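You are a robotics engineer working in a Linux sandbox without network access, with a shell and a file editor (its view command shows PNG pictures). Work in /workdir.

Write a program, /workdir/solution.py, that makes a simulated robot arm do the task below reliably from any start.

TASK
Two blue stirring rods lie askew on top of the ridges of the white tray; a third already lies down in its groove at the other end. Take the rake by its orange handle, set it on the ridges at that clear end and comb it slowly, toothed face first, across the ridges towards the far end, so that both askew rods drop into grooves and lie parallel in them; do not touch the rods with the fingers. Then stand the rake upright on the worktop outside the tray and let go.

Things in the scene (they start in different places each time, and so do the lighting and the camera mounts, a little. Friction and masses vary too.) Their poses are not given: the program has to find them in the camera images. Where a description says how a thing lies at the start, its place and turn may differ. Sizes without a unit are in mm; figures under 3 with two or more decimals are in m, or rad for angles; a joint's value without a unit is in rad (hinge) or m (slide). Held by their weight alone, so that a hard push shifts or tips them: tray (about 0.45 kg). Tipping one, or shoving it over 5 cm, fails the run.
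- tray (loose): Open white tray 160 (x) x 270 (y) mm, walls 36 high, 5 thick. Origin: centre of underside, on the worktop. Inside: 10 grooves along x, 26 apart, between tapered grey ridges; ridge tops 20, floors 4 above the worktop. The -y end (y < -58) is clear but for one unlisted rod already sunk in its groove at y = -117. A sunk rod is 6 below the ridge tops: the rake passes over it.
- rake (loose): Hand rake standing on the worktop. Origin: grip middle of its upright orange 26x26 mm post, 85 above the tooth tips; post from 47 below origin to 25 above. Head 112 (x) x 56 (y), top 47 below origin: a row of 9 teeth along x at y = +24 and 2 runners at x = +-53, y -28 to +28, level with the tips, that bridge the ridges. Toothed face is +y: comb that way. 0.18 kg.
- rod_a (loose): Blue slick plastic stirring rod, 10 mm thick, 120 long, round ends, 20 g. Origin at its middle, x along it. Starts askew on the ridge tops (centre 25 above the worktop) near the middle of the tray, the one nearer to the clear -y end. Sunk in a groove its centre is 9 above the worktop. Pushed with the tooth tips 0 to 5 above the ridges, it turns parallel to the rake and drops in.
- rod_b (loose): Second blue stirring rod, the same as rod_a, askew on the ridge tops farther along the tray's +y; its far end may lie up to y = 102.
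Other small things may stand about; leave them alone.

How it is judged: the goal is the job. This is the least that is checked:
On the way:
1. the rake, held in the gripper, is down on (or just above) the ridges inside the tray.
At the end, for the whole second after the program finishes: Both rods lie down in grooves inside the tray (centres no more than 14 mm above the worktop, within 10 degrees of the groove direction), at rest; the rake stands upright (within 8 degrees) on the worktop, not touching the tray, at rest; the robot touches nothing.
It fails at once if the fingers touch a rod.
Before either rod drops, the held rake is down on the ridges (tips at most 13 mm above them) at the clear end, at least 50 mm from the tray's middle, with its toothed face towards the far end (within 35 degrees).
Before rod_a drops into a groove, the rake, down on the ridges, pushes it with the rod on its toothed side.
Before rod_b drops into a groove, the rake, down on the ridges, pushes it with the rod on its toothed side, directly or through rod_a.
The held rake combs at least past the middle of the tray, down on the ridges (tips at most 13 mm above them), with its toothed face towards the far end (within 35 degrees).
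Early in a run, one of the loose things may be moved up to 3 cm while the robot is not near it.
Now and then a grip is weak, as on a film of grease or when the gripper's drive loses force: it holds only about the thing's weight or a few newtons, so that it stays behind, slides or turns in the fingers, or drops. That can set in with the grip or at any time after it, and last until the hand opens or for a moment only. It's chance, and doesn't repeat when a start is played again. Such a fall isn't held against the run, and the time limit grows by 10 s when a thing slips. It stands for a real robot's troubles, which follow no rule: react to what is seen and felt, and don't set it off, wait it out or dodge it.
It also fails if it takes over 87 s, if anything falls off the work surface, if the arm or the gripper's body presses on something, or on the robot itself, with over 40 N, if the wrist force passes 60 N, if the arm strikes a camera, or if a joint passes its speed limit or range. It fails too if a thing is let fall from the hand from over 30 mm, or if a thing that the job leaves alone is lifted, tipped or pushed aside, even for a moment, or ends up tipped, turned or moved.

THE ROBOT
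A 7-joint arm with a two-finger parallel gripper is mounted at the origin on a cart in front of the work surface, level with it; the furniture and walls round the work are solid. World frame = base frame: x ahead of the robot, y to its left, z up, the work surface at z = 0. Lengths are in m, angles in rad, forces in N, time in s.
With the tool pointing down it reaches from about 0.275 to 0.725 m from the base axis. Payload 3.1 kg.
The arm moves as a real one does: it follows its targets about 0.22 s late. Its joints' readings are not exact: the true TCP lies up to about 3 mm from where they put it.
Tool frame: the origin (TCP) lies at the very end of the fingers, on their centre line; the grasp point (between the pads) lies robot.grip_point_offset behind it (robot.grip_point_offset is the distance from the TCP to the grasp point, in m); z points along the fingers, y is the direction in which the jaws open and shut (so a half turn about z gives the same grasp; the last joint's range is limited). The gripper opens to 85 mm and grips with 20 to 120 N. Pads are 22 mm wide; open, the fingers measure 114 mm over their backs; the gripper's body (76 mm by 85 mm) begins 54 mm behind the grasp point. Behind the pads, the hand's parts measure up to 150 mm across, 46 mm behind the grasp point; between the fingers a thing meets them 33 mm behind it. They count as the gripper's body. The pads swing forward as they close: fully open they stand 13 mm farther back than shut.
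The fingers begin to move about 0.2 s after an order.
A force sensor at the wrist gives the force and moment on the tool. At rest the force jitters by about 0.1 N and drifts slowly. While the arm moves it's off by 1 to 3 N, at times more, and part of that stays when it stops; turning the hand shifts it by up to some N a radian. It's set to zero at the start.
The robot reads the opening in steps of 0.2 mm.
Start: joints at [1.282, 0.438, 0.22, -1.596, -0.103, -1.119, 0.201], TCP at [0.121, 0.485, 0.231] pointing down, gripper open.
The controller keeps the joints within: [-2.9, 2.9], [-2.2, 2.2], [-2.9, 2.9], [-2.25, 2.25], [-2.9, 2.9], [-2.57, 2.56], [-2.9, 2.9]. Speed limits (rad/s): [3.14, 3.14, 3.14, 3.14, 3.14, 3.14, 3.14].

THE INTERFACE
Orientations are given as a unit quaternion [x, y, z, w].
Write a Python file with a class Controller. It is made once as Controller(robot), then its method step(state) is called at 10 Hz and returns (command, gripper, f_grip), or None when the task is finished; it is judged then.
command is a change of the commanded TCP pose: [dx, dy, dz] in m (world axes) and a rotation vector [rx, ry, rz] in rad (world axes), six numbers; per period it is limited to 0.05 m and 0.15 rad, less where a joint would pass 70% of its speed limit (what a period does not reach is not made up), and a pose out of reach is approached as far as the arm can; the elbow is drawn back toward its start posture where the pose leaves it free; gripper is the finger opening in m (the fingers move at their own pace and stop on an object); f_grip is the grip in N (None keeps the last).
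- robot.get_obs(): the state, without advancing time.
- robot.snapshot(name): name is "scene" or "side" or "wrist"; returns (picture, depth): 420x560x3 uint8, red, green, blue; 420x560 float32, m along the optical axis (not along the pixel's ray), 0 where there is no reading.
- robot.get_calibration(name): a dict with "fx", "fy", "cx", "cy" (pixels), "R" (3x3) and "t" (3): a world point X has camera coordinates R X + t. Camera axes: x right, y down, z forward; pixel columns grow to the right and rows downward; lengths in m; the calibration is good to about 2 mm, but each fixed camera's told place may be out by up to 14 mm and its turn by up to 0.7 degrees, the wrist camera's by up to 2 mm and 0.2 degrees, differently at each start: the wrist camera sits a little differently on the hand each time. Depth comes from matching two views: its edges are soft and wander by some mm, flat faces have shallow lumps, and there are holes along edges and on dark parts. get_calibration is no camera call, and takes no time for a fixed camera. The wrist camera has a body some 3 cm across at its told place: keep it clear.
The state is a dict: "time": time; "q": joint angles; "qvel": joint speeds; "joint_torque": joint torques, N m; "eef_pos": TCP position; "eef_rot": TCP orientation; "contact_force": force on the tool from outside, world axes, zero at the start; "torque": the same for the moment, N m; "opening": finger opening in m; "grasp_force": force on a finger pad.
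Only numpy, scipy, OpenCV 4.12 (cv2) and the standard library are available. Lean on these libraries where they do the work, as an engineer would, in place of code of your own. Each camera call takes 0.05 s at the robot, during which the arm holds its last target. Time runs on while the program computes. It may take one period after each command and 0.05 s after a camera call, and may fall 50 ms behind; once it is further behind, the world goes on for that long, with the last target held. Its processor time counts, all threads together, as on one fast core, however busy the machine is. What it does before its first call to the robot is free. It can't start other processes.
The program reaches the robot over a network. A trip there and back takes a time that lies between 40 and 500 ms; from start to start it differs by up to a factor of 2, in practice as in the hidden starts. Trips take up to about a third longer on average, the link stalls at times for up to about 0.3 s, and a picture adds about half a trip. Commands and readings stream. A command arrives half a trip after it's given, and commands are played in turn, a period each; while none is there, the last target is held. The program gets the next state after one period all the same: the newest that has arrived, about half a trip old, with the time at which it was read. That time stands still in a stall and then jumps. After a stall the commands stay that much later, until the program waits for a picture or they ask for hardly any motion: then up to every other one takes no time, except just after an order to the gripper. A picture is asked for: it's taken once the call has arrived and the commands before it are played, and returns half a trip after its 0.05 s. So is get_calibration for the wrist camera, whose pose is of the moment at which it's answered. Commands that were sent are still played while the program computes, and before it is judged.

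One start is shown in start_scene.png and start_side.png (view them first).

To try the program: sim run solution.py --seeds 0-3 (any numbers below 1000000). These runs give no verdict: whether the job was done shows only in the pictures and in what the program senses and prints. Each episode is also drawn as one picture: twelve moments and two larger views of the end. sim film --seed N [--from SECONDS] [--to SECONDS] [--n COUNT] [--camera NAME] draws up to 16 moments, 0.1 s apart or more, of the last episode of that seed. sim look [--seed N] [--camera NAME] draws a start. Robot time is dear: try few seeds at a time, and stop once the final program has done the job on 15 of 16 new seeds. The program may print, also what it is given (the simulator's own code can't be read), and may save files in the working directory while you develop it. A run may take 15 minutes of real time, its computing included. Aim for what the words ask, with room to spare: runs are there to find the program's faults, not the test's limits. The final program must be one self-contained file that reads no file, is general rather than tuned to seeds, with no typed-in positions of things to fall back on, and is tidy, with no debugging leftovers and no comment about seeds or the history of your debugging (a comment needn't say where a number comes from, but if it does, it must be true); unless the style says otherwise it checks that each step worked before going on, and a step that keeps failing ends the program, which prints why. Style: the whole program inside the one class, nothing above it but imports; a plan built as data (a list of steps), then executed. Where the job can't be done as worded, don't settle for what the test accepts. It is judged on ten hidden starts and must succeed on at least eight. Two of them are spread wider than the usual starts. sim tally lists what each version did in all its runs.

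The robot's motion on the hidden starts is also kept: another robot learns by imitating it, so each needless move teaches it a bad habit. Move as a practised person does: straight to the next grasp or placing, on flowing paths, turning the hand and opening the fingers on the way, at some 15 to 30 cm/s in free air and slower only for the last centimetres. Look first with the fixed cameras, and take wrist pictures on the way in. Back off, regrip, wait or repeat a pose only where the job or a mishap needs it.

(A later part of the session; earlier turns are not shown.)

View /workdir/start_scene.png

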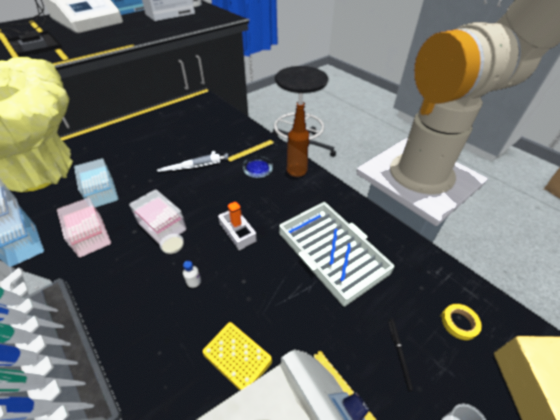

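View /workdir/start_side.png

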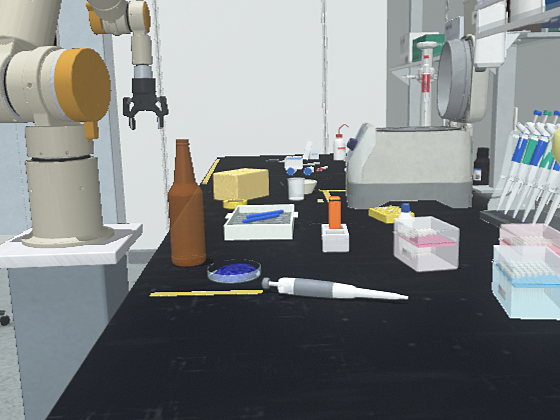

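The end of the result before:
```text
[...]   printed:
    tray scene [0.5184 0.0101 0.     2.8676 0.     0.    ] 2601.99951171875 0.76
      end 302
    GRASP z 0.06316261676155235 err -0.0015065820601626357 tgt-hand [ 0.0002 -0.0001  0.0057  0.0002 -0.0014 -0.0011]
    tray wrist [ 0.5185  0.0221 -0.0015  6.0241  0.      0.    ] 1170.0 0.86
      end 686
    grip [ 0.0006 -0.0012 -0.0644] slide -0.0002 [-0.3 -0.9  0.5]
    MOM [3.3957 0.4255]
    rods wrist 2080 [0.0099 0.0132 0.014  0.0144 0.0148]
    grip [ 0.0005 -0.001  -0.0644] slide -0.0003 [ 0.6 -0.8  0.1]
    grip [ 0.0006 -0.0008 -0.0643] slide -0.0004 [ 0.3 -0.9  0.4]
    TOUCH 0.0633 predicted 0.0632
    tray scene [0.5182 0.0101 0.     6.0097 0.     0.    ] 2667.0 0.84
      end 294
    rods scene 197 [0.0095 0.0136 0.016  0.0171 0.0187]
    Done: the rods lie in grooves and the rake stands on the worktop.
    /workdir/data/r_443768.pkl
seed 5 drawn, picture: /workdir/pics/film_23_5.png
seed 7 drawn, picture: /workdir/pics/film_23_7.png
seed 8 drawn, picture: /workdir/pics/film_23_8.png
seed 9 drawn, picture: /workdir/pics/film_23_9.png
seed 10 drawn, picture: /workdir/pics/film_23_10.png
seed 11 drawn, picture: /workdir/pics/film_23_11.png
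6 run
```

```bash
cd /workdir; awk '$1>6.6&&$1<8.4 || $1>11&&$1<13 || $1>19.8&&$1<25.4' data/live_453507.txt; echo; awk '$1>5.6&&$1<20' data/live_468449.txt;  python3 -c "
import pickle,cv2,numpy as np
R=[]
for f,I in ((453507,(2,3,4,5,6)),(468449,(2,3,4,5,6))):
  L,P,C=pickle.load(open(f'data/r_{f}.pkl','rb')); R.append(np.hstack([P[i][1][0][:380,90:470,::-1] for i in I]))
cv2.imwrite('m.png',np.vstack(R))"
```

View /workdir/m.png

```text
 6.65 grasp          [ 563.78 -224.06   64.9 ] [ 564.05 -224.23   72.61] [-0.3  0.8 -0.6] 58.0 0.0 [-0.01 -0.02 -0.  ]
 6.75 grasp          [ 563.78 -224.06   65.7 ] [ 563.66 -224.11   66.88] [ 0.   0.1 -1.2] 58.0 0.0 [ 0.01 -0.02 -0.  ]
 6.87 grasp          [ 563.78 -224.06   66.5 ] [ 563.95 -224.34   64.64] [-0.1  0.  -0.1] 58.0 0.0 [-0.01 -0.01 -0.  ]
 6.97 grasp          [ 563.78 -224.06   67.3 ] [ 564.05 -224.58   64.29] [ 0.  -0.  -0.1] 58.0 0.0 [ 0.   -0.01  0.02]
 7.07 grasp          [ 563.78 -224.06   68.1 ] [ 563.78 -224.73   64.2 ] [-0.   0.1 -0.4] 51.0 0.0 [-0.02 -0.01 -0.01]
 7.17 grasp          [ 563.78 -224.06   68.9 ] [ 563.55 -224.85   64.12] [-0.2 -0.1 -0.1] 36.1 0.0 [-0.03  0.01  0.01]
 7.26 grasp          [ 563.78 -224.06   68.9 ] [ 563.93 -224.42   64.19] [-0.9 -0.5 -1.3] 25.7 28.0 [-0.06  0.08 -0.01]
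 7.37 carry_to_tray  [ 563.78 -224.06   71.8 ] [ 564.67 -223.36   64.09] [-1.4 -2.   4. ] 25.7 28.7 [-0.28  0.24 -0.02]
 7.42 carry_to_tray  [ 563.78 -223.96   80.15] [ 564.89 -223.01   64.08] [-0.2 -1.3  2.1] 25.7 28.6 [-0.3  -0.06  0.  ]
 7.55 carry_to_tray  [ 563.79 -223.48   94.16] [ 563.66 -222.46   64.85] [-0.4  0.3 -2.3] 25.7 28.0 [-0.    0.01 -0.01]
 7.65 carry_to_tray  [ 563.81 -221.86  113.25] [ 563.69 -223.41   66.66] [-0.1 -0.2 -1.9] 25.7 28.0 [-0.02 -0.03  0.02]
 7.77 carry_to_tray  [ 563.86 -218.77  129.36] [ 563.53 -224.08   68.16] [ 0.1  0.3 -2.3] 25.7 28.0 [-0.03  0.    0.  ]
 7.86 carry_to_tray  [ 563.93 -214.42  139.5 ] [ 562.86 -224.02   70.19] [ 0.3  0.1 -3.5] 25.7 28.0 [-0.01 -0.03  0.  ]
 7.97 carry_to_tray  [ 564.02 -208.37  144.04] [ 561.06 -224.     76.32] [ 0.2  0.  -3. ] 25.7 28.0 [ 0.   -0.01 -0.  ]
 8.07 carry_to_tray  [ 564.14 -200.55  144.18] [ 560.97 -224.4    87.92] [ 0.6  0.1 -2.7] 25.7 28.0 [-0.03 -0.02 -0.01]
 8.16 carry_to_tray  [ 564.28 -191.47  144.18] [ 563.04 -223.88  102.98] [ 1.   0.3 -2. ] 25.7 28.0 [ 0.02 -0.09  0.  ]
 8.27 carry_to_tray  [ 564.42 -182.34  144.18] [ 563.3  -224.11  120.  ] [ 0.8 -1.7 -1.8] 25.7 28.0 [-0.14  0.02 -0.  ]
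 8.36 carry_to_tray  [ 564.57 -173.2   144.18] [ 564.2  -220.14  131.15] [ 0.2  0.2 -1.9] 25.7 28.0 [ 0.01 -0.03  0.03]
11.07 land           [575.05 -82.5   91.02] [570.94 -84.77 142.3 ] [-1.   0.1 -1. ] 25.7 25.1 [0.   0.03 0.01]
11.16 land           [575.05 -82.5   88.43] [574.38 -83.78 135.31] [-1.4 -0.4 -1.9] 25.7 25.1 [-0.01  0.07  0.01]
11.28 land           [575.05 -82.5   88.43] [577.41 -83.49 122.99] [ 0.8 -0.4 -1.7] 25.7 25.1 [-0.03 -0.04  0.01]
11.39 land           [575.05 -82.5   88.43] [575.56 -83.35 111.1 ] [ 0.2 -1.2 -2.3] 25.7 25.1 [-0.01  0.02  0.03]
11.48 comb           [574.67 -80.33  88.36] [575.24 -83.3  102.53] [-0.2 -1.1 -1.6] 25.7 25.1 [-0.01  0.    0.01]
11.57 comb           [574.16 -77.42  88.28] [575.   -83.21  96.14] [-0.8 -0.9 -2.6] 25.7 25.1 [-0.01  0.   -0.  ]
11.66 comb           [573.66 -74.51  88.2 ] [574.78 -83.14  91.73] [-0.8 -0.7 -2.9] 25.7 25.1 [-0.   -0.01  0.01]
11.79 comb           [573.15 -71.6   88.14] [575.18 -83.23  89.55] [-0.4 -0.2 -1.9] 25.7 25.1 [-0.01 -0.03  0.03]
11.88 comb           [572.64 -68.69  88.08] [574.76 -82.98  88.22] [-0.4 -0.8 -1.9] 25.7 25.1 [-0.02 -0.01 -0.  ]
11.99 comb           [572.14 -65.78  88.02] [573.98 -81.7   86.73] [-1.1 -3.   6.1] 25.7 26.1 [-0.56 -0.16 -0.1 ]
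12.07 comb           [571.63 -62.87  87.97] [573.94 -81.    86.6 ] [-0.4 -3.7  6.2] 25.7 26.2 [-0.83 -0.47 -0.16]
12.12 carry_to_tray  [571.63 -62.87  90.93] [573.92 -80.17  86.66] [ 0.1 -2.7  4.2] 25.7 26.1 [-0.73 -0.48 -0.13]
12.26 carry_to_tray  [571.63 -62.87  99.7 ] [573.33 -77.37  86.58] [ 1.  -3.3  4.8] 25.7 26.0 [-0.65 -0.61 -0.14]
12.35 carry_to_tray  [571.65 -62.89 114.34] [572.82 -75.83  86.56] [ 1.  -2.7  5.2] 25.7 26.0 [-0.65 -0.65 -0.12]
12.49 carry_to_tray  [571.69 -62.92 130.43] [572.03 -73.28  86.57] [ 0.4 -3.7  5.5] 25.7 26.1 [-0.89 -0.64 -0.17]
12.58 carry_to_tray  [571.77 -62.97 140.76] [571.55 -71.19  86.73] [ 0.8 -3.   4.5] 25.7 26.0 [-0.59 -0.56 -0.12]
12.69 carry_to_tray  [571.87 -63.05 145.23] [571.04 -67.69  87.59] [-0.4 -0.5 -3.2] 25.7 25.1 [-0.01  0.04  0.01]
12.79 carry_to_tray  [572.7  -63.67 145.43] [570.51 -65.31  94.09] [-0.3 -0.6 -3.8] 25.7 25.1 [ 0.   -0.03  0.02]
12.88 carry_to_tray  [572.7  -63.67 145.43] [568.33 -63.59 104.01] [-0.7 -0.7 -3. ] 25.7 25.1 [-0.02  0.07  0.01]
12.98 carry_to_tray  [572.7  -63.67 145.43] [570.57 -61.04 119.07] [-0.4 -0.1 -1.3] 25.7 25.1 [-0.   -0.03  0.02]
19.81 comb           [550.37  63.11  88.74] [552.28  46.25  88.17] [ 0.  -0.2 -2.2] 25.7 25.1 [-0.03 -0.03  0.03]
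19.91 comb           [549.85  66.01  88.74] [551.76  49.17  88.17] [-0.1 -0.8 -2.1] 25.7 25.1 [-0.02 -0.01  0.  ]
20.01 comb           [549.32  68.92  88.74] [551.25  52.08  88.17] [-0.2 -0.7 -2.1] 25.7 25.1 [-0.02  0.   -0.01]
20.10 comb           [548.8   71.83  88.74] [550.78  54.75  88.17] [-0.3 -0.5 -2.5] 25.7 25.1 [-0.02 -0.02  0.01]
20.20 comb           [548.27  74.73  88.73] [550.26  57.66  88.17] [ 0.1 -0.5 -2.1] 25.7 25.1 [-0.03 -0.01 -0.  ]
20.30 comb           [547.75  77.64  88.73] [549.74  60.56  88.17] [-0.2 -0.4 -2.1] 25.7 25.1 [-0.03 -0.01  0.01]
20.39 comb           [547.22  80.55  88.73] [549.33  63.14  88.24] [ 0.  -0.3 -1.1] 25.7 25.1 [-0.06  0.01  0.  ]
20.50 comb           [546.7   83.45  88.73] [548.77  66.34  88.25] [ 0.  -1.1 -1. ] 25.7 25.1 [-0.06  0.01  0.02]
20.59 comb           [546.17  86.36  88.73] [548.25  68.99  88.21] [-0.  -0.4 -1.1] 25.7 25.2 [-0.04  0.01  0.02]
20.69 comb           [545.65  89.27  88.73] [547.68  71.43  88.26] [ 0.3 -2.9 -1.2] 25.7 25.3 [-0.56 -0.05 -0.01]
20.80 comb           [545.38  90.77  88.73] [546.98  74.53  88.22] [ 0.2 -2.3 -1.2] 25.7 25.3 [-0.53 -0.06 -0.01]
20.86 ease_back      [545.85  88.14  89.17] [546.71  76.26  88.21] [-0.1 -2.3 -0.7] 25.7 25.3 [-0.58 -0.    0.  ]
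21.01 ease_back      [547.04  81.58  90.29] [546.06  80.75  88.21] [ 0.3 -3.1 -1.2] 25.7 25.3 [-0.56 -0.07  0.01]
21.09 ease_back      [547.51  78.96  90.73] [545.62  83.15  88.21] [ 0.  -2.3 -1. ] 25.7 25.3 [-0.57 -0.06 -0.01]
21.19 ease_back      [547.51  78.96  90.73] [545.09  86.06  88.21] [ 0.3 -2.5 -1.5] 25.7 25.3 [-0.58 -0.05 -0.02]
21.29 ease_back      [547.51  78.96  90.73] [544.64  88.46  88.21] [-0.2 -2.3 -1.4] 25.7 25.3 [-0.55 -0.07 -0.01]
21.41 ease_back      [547.51  78.96  90.73] [544.55  89.11  88.32] [-0.3 -0.9 -1.6] 25.7 25.2 [-0.18  0.03 -0.01]
21.49 comb           [547.19  81.07  90.2 ] [544.7   89.19  88.63] [-0.4 -0.6 -2. ] 25.7 25.1 [-0.2   0.02  0.01]
22.07 comb           [546.76  83.95  89.75] [545.48  79.37  89.69] [-0.  -0.2 -2. ] 25.7 25.1 [-0.04 -0.01  0.01]
22.19 comb           [546.32  86.85  89.44] [545.39  79.24  89.69] [-0.1  0.2 -2.1] 25.7 25.1 [-0.04 -0.02  0.  ]
22.28 comb           [545.88  89.76  89.22] [545.35  79.18  89.69] [-0.1 -0.2 -2.3] 25.7 25.1 [-0.   -0.02  0.01]
22.38 comb           [545.44  92.67  89.06] [545.35  79.21  89.69] [-0.4 -0.  -2.1] 25.7 25.1 [-0.01 -0.01  0.02]
22.49 comb           [545.    95.59  88.94] [546.39  79.58  90.28] [-0.1 -0.4 -2.1] 25.7 25.1 [-0.04 -0.01  0.  ]
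22.60 comb           [544.56  98.5   88.85] [547.84  80.77  91.19] [ 0.2 -0.6 -2.1] 25.7 25.1 [-0.06 -0.03  0.  ]
22.69 comb           [544.12 101.42  88.79] [548.05  83.16  91.51] [-0.  -0.7 -2.5] 25.7 25.1 [-0.03 -0.03 -0.  ]
22.79 comb           [543.68 104.34  88.75] [547.7   87.04  91.56] [-0.6 -0.6 -1.9] 25.7 25.1 [-0.   -0.01  0.01]
22.90 comb           [543.24 107.25  88.73] [547.33  90.82  91.67] [-0.5 -0.3 -1.9] 25.7 25.1 [-0.17 -0.02 -0.01]
22.99 comb           [542.91 109.43  88.73] [546.98  92.86  91.26] [ 0.3 -2.7 -0.7] 25.7 25.3 [-0.62 -0.12 -0.04]
23.09 comb           [542.91 109.43  88.73] [545.9   96.09  90.22] [-0.5 -2.8 -0.8] 25.7 25.2 [-0.49 -0.08 -0.04]
23.18 ease_back      [543.39 106.8   89.17] [545.22  98.45  89.72] [-0.6 -2.9 -1. ] 25.7 25.2 [-0.54 -0.09 -0.03]
23.30 ease_back      [544.57 100.24  90.29] [544.42 102.52  89.32] [-0.2 -2.7 -1.4] 25.7 25.2 [-0.54 -0.02 -0.01]
23.39 ease_back      [545.04  97.62  90.73] [544.27 105.41  89.32] [ 0.2 -2.5 -1.5] 25.7 25.2 [-0.51 -0.04 -0.02]
23.49 ease_back      [545.04  97.62  90.73] [543.94 107.74  89.27] [ 0.  -2.1 -0.7] 25.7 25.2 [-0.51 -0.06 -0.04]
23.58 ease_back      [545.04  97.62  90.73] [543.8  108.59  89.24] [ 0.2 -2.  -1.2] 25.7 25.2 [-0.46 -0.05 -0.01]
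23.69 ease_back      [545.04  97.62  90.73] [543.82 108.46  89.22] [ 0.1 -2.1 -1.6] 25.7 25.2 [-0.36 -0.08 -0.03]
23.79 comb           [544.6   99.62  90.2 ] [543.9  106.82  89.23] [-0.2  0.4 -2.2] 25.7 25.1 [0.03 0.   0.03]
24.27 comb           [543.99 102.38  89.75] [545.04  97.5   89.7 ] [-0.1 -0.1 -2.1] 25.7 25.1 [-0.03  0.01  0.01]
24.39 comb           [543.37 105.15  89.44] [545.51  97.43  90.56] [-0.1 -0.4 -2. ] 25.7 25.1 [-0.03 -0.01  0.01]
24.47 comb           [542.75 107.94  89.22] [545.69  97.38  90.86] [ 0.1 -0.5 -2.2] 25.7 25.1 [-0.01 -0.02  0.02]
24.60 comb           [542.12 110.73  89.06] [545.72  97.42  90.95] [ 0.1 -0.4 -2.1] 25.7 25.1 [-0.01 -0.01  0.01]
24.68 comb           [541.5  113.52  88.94] [545.72  97.38  90.95] [-0.2 -0.4 -2. ] 25.7 25.1 [-0.03 -0.01 -0.01]
24.80 comb           [540.88 116.32  88.85] [545.46  98.51  90.95] [-0.4 -0.8 -1.9] 25.7 25.1 [-0.07 -0.01  0.  ]
24.90 comb           [540.26 119.11  88.79] [544.8  102.48  90.96] [-0.3 -0.1 -2.2] 25.7 25.1 [ 0.01  0.01 -0.  ]
25.00 comb           [539.64 121.91  88.75] [544.09 106.13  90.95] [-0.5 -0.4 -2.2] 25.7 25.1 [-0.01 -0.01 -0.01]
25.10 comb           [539.01 124.7   88.73] [543.43 109.43  90.96] [-0.4 -1.1 -1.8] 25.7 25.2 [-0.28 -0.09 -0.03]
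25.20 comb           [538.55 126.76  88.73] [542.91 111.85  91.07] [-0.  -2.5 -0.7] 25.7 25.3 [-0.63 -0.08 -0.02]
25.30 comb           [538.55 126.76  88.73] [542.22 115.05  91.03] [-0.3 -2.2 -1. ] 25.7 25.3 [-0.54 -0.06 -0.07]

 5.73 grasp          [ 432.21 -133.19   63.3 ] [ 428.8  -131.77  125.5 ] [-1.   0.2  0.2] 58.0 0.0 [-0.01  0.07 -0.  ]
 5.83 grasp          [ 432.21 -133.19   63.3 ] [ 434.46 -133.15  118.87] [ 0.8 -1.   0.4] 58.0 0.0 [-0.03 -0.1   0.  ]
 5.93 grasp          [ 432.21 -133.19   63.3 ] [ 433.84 -133.01  106.88] [0.1 0.5 0.4] 58.0 0.0 [-0.02 -0.    0.02]
 6.03 grasp          [ 432.21 -133.19   64.1 ] [ 432.8  -133.     96.11] [0.2 0.6 0.4] 58.0 0.0 [ 0.    0.01 -0.  ]
 6.13 grasp          [ 432.21 -133.19   64.9 ] [ 432.99 -133.17   86.22] [-0.1 -0.6 -0.3] 58.0 0.0 [-0.02 -0.01 -0.  ]
 6.23 grasp          [ 432.21 -133.19   65.7 ] [ 432.86 -133.2    76.75] [-0.3 -0.5 -0.2] 58.0 0.0 [-0.02 -0.    0.01]
 6.32 grasp          [ 432.21 -133.19   66.5 ] [ 432.37 -133.12   70.24] [ 0.5 -0.4 -1.1] 58.0 0.0 [-0.02  0.01 -0.  ]
 6.43 grasp          [ 432.21 -133.19   67.3 ] [ 432.3  -133.18   65.45] [-0.3 -0.3  0.1] 58.0 0.0 [-0.03 -0.    0.01]
 6.53 grasp          [ 432.21 -133.19   68.1 ] [ 432.7  -133.31   64.32] [0.1 0.  0.3] 58.0 0.0 [-0.02 -0.02 -0.01]
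 6.62 grasp          [ 432.21 -133.19   68.9 ] [ 432.7  -133.31   63.73] [0.2 0.2 0.2] 58.0 0.0 [-0.02 -0.02  0.02]
 6.72 grasp          [ 432.21 -133.19   68.9 ] [ 432.55 -133.32   63.3 ] [ 1.2 -0.4  0.9] 47.2 0.4 [-0.11 -0.22  0.01]
 6.83 grasp          [ 432.21 -133.19   68.9 ] [ 431.87 -133.16   62.68] [ 0.5 -0.1  0.5] 31.1 0.3 [-0.07 -0.13 -0.01]
 6.92 grasp          [ 432.21 -133.19   68.9 ] [ 431.97 -133.07   63.16] [ 0.   0.3 -1.7] 25.7 23.7 [0.02 0.01 0.  ]
 7.02 carry_to_tray  [ 432.22 -133.19   72.22] [ 432.67 -133.18   64.44] [-0.   0.  -1.8] 25.7 23.7 [ 0.02 -0.04 -0.01]
 7.13 carry_to_tray  [ 432.34 -133.13   80.9 ] [ 433.25 -133.35   66.24] [ 0. -0. -2.] 25.7 23.7 [ 0.03 -0.01 -0.01]
 7.22 carry_to_tray  [ 432.9  -132.83   95.78] [ 432.98 -133.31   67.27] [ 0.3 -0.5 -2.1] 25.7 23.7 [ 0.01 -0.03 -0.  ]
 7.30 carry_to_tray  [ 434.88 -131.8   116.02] [ 432.96 -133.32   67.92] [-0.1 -0.2 -2.1] 25.7 23.7 [ 0.01 -0.02 -0.01]
 7.42 carry_to_tray  [ 438.89 -129.71  132.76] [ 432.83 -133.29   68.4 ] [-0.2 -0.2 -1.8] 25.7 23.7 [ 0.01 -0.04  0.01]
 7.53 carry_to_tray  [ 444.79 -126.63  141.67] [ 432.68 -133.26   68.51] [ 0.  -0.1 -1.5] 25.7 23.7 [ 0.02 -0.04 -0.  ]
 7.62 carry_to_tray  [ 452.99 -122.36  143.16] [ 432.37 -133.18   69.08] [-0.1 -0.1 -2.2] 25.7 23.7 [ 0.   -0.03 -0.01]
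 7.72 carry_to_tray  [ 464.45 -116.39  143.16] [ 431.63 -133.     72.53] [ 0.1 -0.5 -2.4] 25.7 23.7 [ 0.   -0.04 -0.01]
 7.80 carry_to_tray  [ 479.19 -108.7   143.16] [ 430.01 -132.64   77.58] [ 0.4  0.2 -2.7] 25.7 23.7 [ 0.01 -0.04 -0.01]
 7.93 carry_to_tray  [ 495.66 -100.11  143.16] [ 429.92 -132.15   94.49] [-0.2 -1.  -2.3] 25.7 23.7 [-0.   -0.01 -0.01]
 8.03 carry_to_tray  [512.14 -91.53 143.16] [ 432.62 -132.31  110.07] [ 0.1 -0.8 -2.6] 25.7 23.7 [ 0.02 -0.03  0.01]
 8.12 carry_to_tray  [528.61 -82.94 143.16] [ 436.27 -133.11  125.51] [-0.5  0.6 -0.7] 25.7 23.7 [-0.06 -0.01 -0.01]
 8.22 carry_to_tray  [545.08 -74.35 143.16] [ 441.78 -130.79  134.96] [-1.7 -0.2 -1.1] 25.7 23.7 [ 0.   -0.03 -0.  ]
 8.33 carry_to_tray  [561.55 -65.77 143.16] [ 451.68 -125.65  142.23] [-1.5  0.3 -1.2] 25.7 23.7 [ 0.03  0.04 -0.01]
 8.42 carry_to_tray  [576.34 -58.06 143.16] [ 461.19 -121.45  145.35] [-1.4 -0.1 -1.5] 25.7 23.7 [-0.01 -0.01 -0.  ]
 8.52 carry_to_tray  [587.85 -52.06 143.16] [ 474.09 -114.68  146.08] [ 0.3 -0.5 -2. ] 25.7 23.7 [-0.   -0.   -0.01]
 8.62 carry_to_tray  [596.07 -47.77 143.16] [ 490.44 -106.05  146.07] [-0.4  0.  -0.7] 25.7 23.7 [ 0.01 -0.03  0.01]
 8.73 carry_to_tray  [600.98 -45.21 143.16] [507.79 -96.99 146.  ] [-0.3  0.1 -2.4] 25.7 23.7 [-0.01 -0.03  0.01]
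 8.83 carry_to_tray  [602.65 -44.34 143.16] [524.08 -88.49 145.91] [-0.7  0.7 -3. ] 25.7 23.7 [-0.01 -0.04 -0.01]
 8.93 carry_to_tray  [602.65 -44.34 143.16] [539.11 -80.66 145.81] [-0.7  1.  -2.7] 25.7 23.7 [-0.03 -0.03  0.  ]
 9.03 carry_to_tray  [602.65 -44.34 143.16] [556.54 -71.54 145.62] [ 0.3  0.8 -1.8] 25.7 23.7 [-0.   -0.06 -0.01]
 9.12 carry_to_tray  [602.65 -44.34 143.16] [569.8  -64.58 145.4 ] [ 0.8  0.4 -2.4] 25.7 23.7 [ 0.03 -0.08  0.  ]
 9.23 land           [600.54 -44.96 142.32] [582.09 -58.9  145.43] [ 0.6 -0.9 -1.7] 25.7 23.7 [-0.03 -0.06  0.  ]
10.00 land           [598.08 -45.68 135.7 ] [603.87 -44.43 143.21] [ 0.   0.2 -1.7] 25.7 23.7 [-0.02 -0.05 -0.02]
10.11 land           [597.7  -45.79 123.89] [603.17 -44.38 142.66] [-0.3 -0.2 -2. ] 25.7 23.7 [-0.04 -0.02 -0.01]
10.20 land           [597.7  -45.79 113.66] [602.69 -44.36 142.34] [ 0.2  0.2 -1.9] 25.7 23.7 [-0.02 -0.07  0.01]
10.30 land           [597.7  -45.79 104.7 ] [600.28 -44.63 140.38] [-0.2  0.1 -1.2] 25.7 23.7 [-0.02  0.01 -0.01]
10.41 land           [597.7  -45.79  95.74] [598.62 -45.18 136.94] [ 0.7  0.2 -1.6] 25.7 23.7 [-0.02 -0.02 -0.  ]
10.51 land           [597.7  -45.79  88.57] [597.5  -45.72 131.  ] [-0.1 -0.7 -2.6] 25.7 23.7 [-0.02  0.01 -0.  ]
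10.61 land           [597.7  -45.79  86.16] [598.76 -45.97 125.61] [ 0.7 -0.3 -0.8] 25.7 23.7 [-0.03 -0.07 -0.01]
10.71 land           [597.7  -45.79  86.16] [598.14 -45.9  115.37] [-0.1 -0.6 -2. ] 25.7 23.7 [-0.01 -0.01  0.02]
10.81 land           [597.7  -45.79  86.16] [597.26 -45.77 104.91] [ 0.5 -0.2 -1.2] 25.7 23.7 [-0.03 -0.01  0.01]
10.90 comb           [598.13 -43.63  86.09] [597.22 -46.01  97.05] [ 0.6 -0.2  6.8] 25.7 24.5 [-0.02  0.19 -0.02]
11.01 comb           [598.71 -40.74  86.  ] [598.47 -46.63  91.83] [ 3.3 -1.1  8.3] 25.7 25.3 [-0.02 -0.19 -0.01]
11.09 comb           [599.29 -37.84  85.93] [599.17 -46.82  89.79] [ 4.  -1.2 10. ] 25.7 25.7 [ 0.02 -0.41 -0.09]
11.21 comb           [599.87 -34.95  85.86] [599.43 -46.79  88.19] [ 4.3 -0.8  9.7] 25.7 25.9 [ 0.11 -0.47 -0.1 ]
11.31 comb           [600.45 -32.05  85.8 ] [599.56 -46.61  87.64] [ 3.  -2.4 16.3] 25.7 26.6 [-0.04 -0.17 -0.08]
11.39 comb           [601.04 -29.16  85.75] [599.84 -46.38  87.44] [ 2.3 -3.8 25.5] 25.7 27.6 [-0.56  0.04 -0.02]
11.51 comb           [601.62 -26.26  85.7 ] [600.24 -45.77  87.28] [ 0.4 -7.6 33.8] 25.7 28.5 [-1.59  0.55  0.11]
11.59 carry_to_tray  [601.62 -26.26  88.09] [600.59 -45.08  87.17] [-0.8 -9.3 38.9] 25.7 29.1 [-1.98  0.74  0.04]
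11.71 carry_to_tray  [601.61 -26.26  95.21] [601.23 -43.59  87.17] [ -1.2 -11.3  37.3] 25.7 29.0 [-2.64  0.79  0.02]
11.81 carry_to_tray  [601.59 -26.25 107.09] [601.88 -41.83  87.15] [ -1.1 -12.   37.2] 25.7 29.1 [-2.85  0.81 -0.01]
11.89 carry_to_tray  [601.53 -26.24 122.42] [602.47 -40.27  87.12] [ -1.2 -12.2  37.1] 25.7 29.1 [-2.98  0.79 -0.03]
11.99 carry_to_tray  [601.42 -26.21 134.1 ] [603.07 -37.73  87.14] [ -0.5 -10.8  30.9] 25.7 28.4 [-2.55  0.7  -0.  ]
12.07 carry_to_tray  [601.27 -26.16 141.01] [603.06 -33.42  87.36] [ 1.5 -5.1 13.4] 25.7 26.3 [-1.37  0.06 -0.02]
12.20 carry_to_tray  [601.02 -26.09 143.16] [599.46 -25.73  90.84] [ 1.   0.2 -3.1] 25.7 24.4 [ 0.08 -0.07  0.01]
12.28 carry_to_tray  [599.48 -25.67 143.16] [597.36 -25.54 100.01] [ 0.1 -0.6 -3. ] 25.7 24.4 [ 0.   -0.01  0.01]
12.40 carry_to_tray  [599.48 -25.67 143.16] [599.04 -26.39 117.72] [-0.1 -0.3 -1.1] 25.7 24.4 [-0.03 -0.06  0.03]
12.48 carry_to_tray  [599.48 -25.67 143.16] [600.89 -26.39 128.71] [ 0.1  0.1 -1.6] 25.7 24.4 [-0.03 -0.07 -0.  ]
12.60 carry_to_tray  [599.48 -25.67 143.16] [600.76 -26.2  137.35] [ 0.4  0.4 -1.5] 25.7 24.4 [-0.02 -0.06  0.  ]
12.70 set_down       [600.31 -28.14 143.07] [600.42 -25.98 140.55] [ 0.3 -0.1 -2. ] 25.7 24.4 [-0.02 -0.01  0.01]
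13.26 set_down       [602.74 -35.33 141.31] [598.88 -25.7  142.87] [ 0.3  0.3 -2.1] 25.7 24.4 [-0.01 -0.04  0.01]
13.36 set_down       [604.52 -40.6  134.67] [598.78 -25.63 142.84] [ 0.3  0.  -2.1] 25.7 24.4 [-0.02 -0.04 -0.  ]
13.45 set_down       [604.65 -40.99 124.21] [598.75 -25.61 142.84] [ 0.1  0.  -2.1] 25.7 24.4 [-0.02 -0.03  0.01]
13.55 set_down       [604.65 -40.99 114.87] [598.85 -26.14 142.82] [ 0.6  0.5 -1.6] 25.7 24.4 [ 0.   -0.05  0.01]
13.67 set_down       [604.65 -40.99 105.54] [598.72 -30.05 142.88] [-0.8  0.5 -2.5] 25.7 24.4 [ 0.    0.06 -0.  ]
13.77 set_down       [604.65 -40.99  97.83] [601.81 -36.19 142.21] [ 0.9 -0.1 -1.2] 25.7 24.4 [-0.04 -0.13  0.01]
13.84 set_down       [604.65 -40.99  95.21] [602.   -39.63 136.9 ] [-0.1 -1.2 -2.4] 25.7 24.4 [-0.1   0.04  0.  ]
13.94 set_down       [604.65 -40.99  95.01] [605.59 -40.69 128.29] [ 0.6  0.2 -1.7] 25.7 24.4 [-0.03 -0.11  0.  ]
14.05 set_down       [604.65 -40.99  94.81] [605.39 -40.75 117.58] [-0.1  0.2 -2.4] 25.7 24.4 [-0.02 -0.04  0.01]
14.17 set_down       [604.65 -40.99  94.61] [604.34 -40.61 106.52] [ 0.1 -0.4 -2.2] 25.7 24.4 [-0.01 -0.05  0.  ]
14.27 set_down       [604.65 -40.99  94.41] [604.08 -40.66 100.08] [-0.1  0.4 -2.7] 25.7 24.4 [-0.03 -0.04 -0.  ]
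14.37 set_down       [604.65 -40.99  94.21] [604.28 -40.77  97.12] [-0.5  0.4 -2.2] 25.7 24.4 [-0.03 -0.04 -0.  ]
14.44 set_down       [604.65 -40.99  94.01] [604.58 -40.86  96.32] [ 0.   0.2 -2. ] 25.7 24.4 [-0.03 -0.06 -0.  ]
14.57 set_down       [604.65 -40.99  93.81] [604.73 -40.93  95.59] [ 0.1  0.3 -1.8] 25.7 24.4 [-0.02 -0.06  0.  ]
14.66 set_down       [604.65 -40.99  93.61] [604.65 -40.94  95.12] [-0.   0.3 -1.8] 25.7 24.4 [-0.04 -0.03 -0.  ]
14.75 set_down       [604.65 -40.99  93.41] [604.57 -40.95  94.72] [-0.   0.4 -1.7] 25.7 24.4 [-0.02 -0.03 -0.02]
14.87 set_down       [604.65 -40.99  93.21] [604.47 -40.94  94.24] [ 0.2 -0.  -2.1] 25.7 24.4 [-0.03 -0.04 -0.02]
14.93 set_down       [604.65 -40.99  93.13] [604.41 -40.94  93.99] [ 0.   0.2 -2.2] 25.7 24.4 [-0.03 -0.04 -0.01]
15.07 set_down       [604.65 -40.99  93.05] [604.31 -40.92  93.51] [ 0.2  0.3 -2. ] 25.7 24.4 [-0.01 -0.03 -0.01]
15.15 set_down       [604.65 -40.99  92.97] [604.26 -40.92  93.22] [ 0.4  0.3 -2.1] 25.7 24.4 [-0.02 -0.03 -0.  ]
15.24 set_down       [604.65 -40.99  92.89] [604.2  -40.91  92.92] [ 0.   0.2 -1.9] 25.7 24.4 [-0.03 -0.04 -0.02]
15.33 set_down       [604.65 -40.99  92.81] [604.14 -40.9   92.63] [ 0.4  0.1 -2. ] 25.7 24.4 [-0.02 -0.05  0.  ]
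15.45 set_down       [604.65 -40.99  92.73] [604.05 -40.89  92.29] [ 0.1  0.1 -1.8] 25.7 24.4 [-0.01 -0.03  0.01]
15.56 set_down       [604.65 -40.99  92.65] [603.96 -40.88  92.  ] [ 0.2  0.1 -2. ] 25.7 24.4 [-0.03 -0.06  0.  ]
15.67 set_down       [604.65 -40.99  92.57] [603.88 -40.87  91.71] [ 0.3 -0.  -1.9] 25.7 24.4 [-0.03 -0.05 -0.02]
15.77 set_down       [604.65 -40.99  92.49] [603.8  -40.86  91.46] [ 0.4  0.  -1.9] 25.7 24.4 [-0.02 -0.03  0.01]
15.87 set_down       [604.65 -40.99  92.41] [603.73 -40.84  91.22] [ 0.3 -0.  -2. ] 25.7 24.4 [-0.03 -0.04 -0.01]
15.97 set_down       [604.65 -40.99  92.33] [603.65 -40.82  91.03] [ 0.1 -0.1 -2.1] 25.7 24.4 [-0.02 -0.05 -0.  ]
16.07 set_down       [604.65 -40.99  92.25] [604.01 -40.88  91.69] [ 0.5 -0.3 -1.8] 25.7 24.4 [-0.03 -0.06  0.  ]
16.16 set_down       [604.65 -40.99  92.17] [604.28 -40.92  92.15] [ 0.2  0.  -2.1] 25.7 24.4 [-0.04 -0.05 -0.  ]
16.27 set_down       [604.65 -40.99  92.09] [604.35 -40.92  92.28] [ 0.1  0.  -2. ] 25.7 24.4 [-0.01 -0.05 -0.  ]
16.36 set_down       [604.65 -40.99  92.01] [604.36 -40.92  92.27] [ 0.1 -0.1 -2.2] 25.7 24.4 [-0.02 -0.04  0.01]
16.46 set_down       [604.65 -40.99  91.93] [604.39 -40.92  92.24] [-0.1  0.1 -2.3] 25.7 24.4 [-0.02 -0.05  0.01]
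16.53 set_down       [604.65 -40.99  91.85] [604.4  -40.93  92.2 ] [ 0.3 -0.1 -1.9] 25.7 24.4 [-0.03 -0.04  0.  ]
16.67 set_down       [604.65 -40.99  91.77] [604.41 -40.93  92.12] [ 0.3 -0.1 -2.1] 25.7 24.4 [-0.01 -0.06 -0.01]
16.76 set_down       [604.65 -40.99  91.69] [604.42 -40.93  92.06] [ 0.5  0.1 -1.9] 25.7 24.4 [-0.02 -0.03  0.01]
16.83 set_down       [604.65 -40.99  91.61] [604.42 -40.93  92.01] [ 0.   0.3 -2. ] 25.7 24.4 [-0.02 -0.05  0.01]
16.97 set_down       [604.65 -40.99  91.53] [604.42 -40.92  91.91] [ 0.  -0.1 -2.1] 25.7 24.4 [-0.01 -0.04  0.01]
17.07 set_down       [604.65 -40.99  91.45] [604.42 -40.93  91.83] [ 0.1 -0.  -2.1] 25.7 24.4 [-0.03 -0.05  0.01]
17.14 set_down       [604.65 -40.99  91.37] [604.43 -40.93  91.77] [ 0.1  0.1 -2. ] 25.7 24.4 [-0.01 -0.05  0.  ]
17.27 set_down       [604.65 -40.99  91.29] [604.43 -40.93  91.67] [-0.   0.3 -2. ] 25.7 24.4 [-0.03 -0.04 -0.  ]
17.37 set_down       [604.65 -40.99  91.21] [604.43 -40.93  91.6 ] [ 0.2  0.2 -1.7] 25.7 24.4 [-0.03 -0.07  0.  ]
17.46 set_down       [604.65 -40.99  91.13] [604.43 -40.92  91.52] [ 0.1 -0.1 -2. ] 25.7 24.4 [-0.02 -0.04  0.01]
17.54 set_down       [604.65 -40.99  90.93] [604.43 -40.92  91.45] [ 0.   0.3 -2. ] 25.7 24.4 [-0.02 -0.05  0.01]
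17.65 set_down       [604.65 -40.99  90.73] [604.43 -40.93  91.37] [ 0.  -0.  -2.2] 25.7 24.4 [-0.04 -0.04  0.01]
17.77 set_down       [604.65 -40.99  90.53] [604.43 -40.93  91.28] [ 0.2  0.1 -2.2] 25.7 24.4 [-0.02 -0.05  0.01]
17.85 set_down       [604.65 -40.99  90.33] [604.43 -40.93  91.21] [-0.   0.1 -2.1] 25.7 24.4 [-0.03 -0.05 -0.  ]
17.95 set_down       [604.65 -40.99  90.13] [604.44 -40.93  91.11] [ 0.1 -0.1 -2. ] 25.7 24.4 [-0.01 -0.06  0.01]
18.06 set_down       [604.65 -40.99  89.93] [604.45 -40.93  90.98] [ 0.3  0.  -2.1] 25.7 24.4 [-0.02 -0.03 -0.01]
18.14 set_down       [604.65 -40.99  89.73] [604.48 -40.93  90.89] [-0.2  0.1 -1.8] 25.7 24.4 [-0.01 -0.04  0.  ]
18.27 set_down       [604.65 -40.99  89.53] [604.52 -40.94  90.75] [ 0.2 -0.  -1.9] 25.7 24.4 [-0.03 -0.06  0.01]
18.36 set_down       [604.65 -40.99  89.33] [604.56 -40.94  90.65] [ 0.3 -0.4 -1.9] 25.7 24.4 [-0.04 -0.03 -0.01]
18.47 set_down       [604.65 -40.99  89.13] [604.61 -40.95  90.54] [-0.1  0.  -1.9] 25.7 24.4 [-0.03 -0.04 -0.01]
18.57 set_down       [604.65 -40.99  88.93] [604.65 -40.96  90.44] [ 0.  -0.1 -2. ] 25.7 24.4 [-0.02 -0.05 -0.  ]
18.65 set_down       [604.65 -40.99  88.73] [604.69 -40.96  90.36] [ 0.1  0.1 -1.9] 25.7 24.4 [-0.02 -0.06 -0.  ]
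18.76 set_down       [604.65 -40.99  88.53] [604.74 -40.97  90.26] [-0.  -0.  -2.2] 25.7 24.4 [-0.03 -0.06  0.  ]
18.86 set_down       [604.65 -40.99  88.33] [604.79 -40.97  90.17] [-0.   0.  -2.3] 25.7 24.4 [-0.02 -0.04 -0.  ]
18.96 set_down       [604.65 -40.99  88.13] [604.84 -40.98  90.08] [ 0.  -0.3 -2.2] 25.7 24.4 [-0.04 -0.05  0.01]
19.05 set_down       [604.65 -40.99  87.93] [604.89 -40.99  90.  ] [-0.   0.  -1.9] 25.7 24.4 [-0.03 -0.04  0.01]
19.16 set_down       [604.65 -40.99  87.73] [604.95 -40.99  89.91] [-0.2 -0.1 -2.1] 25.7 24.4 [-0.02 -0.04 -0.01]
19.26 set_down       [604.65 -40.99  87.53] [605.   -41.    89.83] [-0.  -0.1 -1.7] 25.7 24.4 [-0.03 -0.05 -0.  ]
19.36 set_down       [604.65 -40.99  87.33] [605.06 -41.01  89.75] [-0.   0.1 -2.1] 25.7 24.4 [-0.03 -0.05 -0.  ]
19.47 set_down       [604.65 -40.99  87.13] [605.1  -41.02  89.45] [ 0.1 -0.2 -1.3] 25.7 24.4 [-0.03 -0.05 -0.01]
19.57 set_down       [604.65 -40.99  86.93] [604.64 -40.94  88.47] [ 0.  -0.4 -2. ] 25.7 24.4 [-0.03 -0.04  0.  ]
19.63 set_down       [604.65 -40.99  86.73] [604.54 -40.94  88.1 ] [ 0.1 -0.  -1.5] 25.7 24.4 [-0.03 -0.06  0.01]
19.77 let_go         [604.65 -40.99  86.73] [604.59 -40.96  87.87] [-0.4  0.2  0.4] 25.7 24.7 [0.03 0.05 0.01]
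19.84 let_go         [604.65 -40.99  86.73] [604.62 -40.98  87.77] [-0.6  0.2  2. ] 25.7 24.8 [0.04 0.07 0.01]
19.94 let_go         [604.65 -40.99  86.73] [604.66 -41.    87.65] [-1.1  0.5  3.8] 25.7 25.0 [ 0.08  0.14 -0.02]
```

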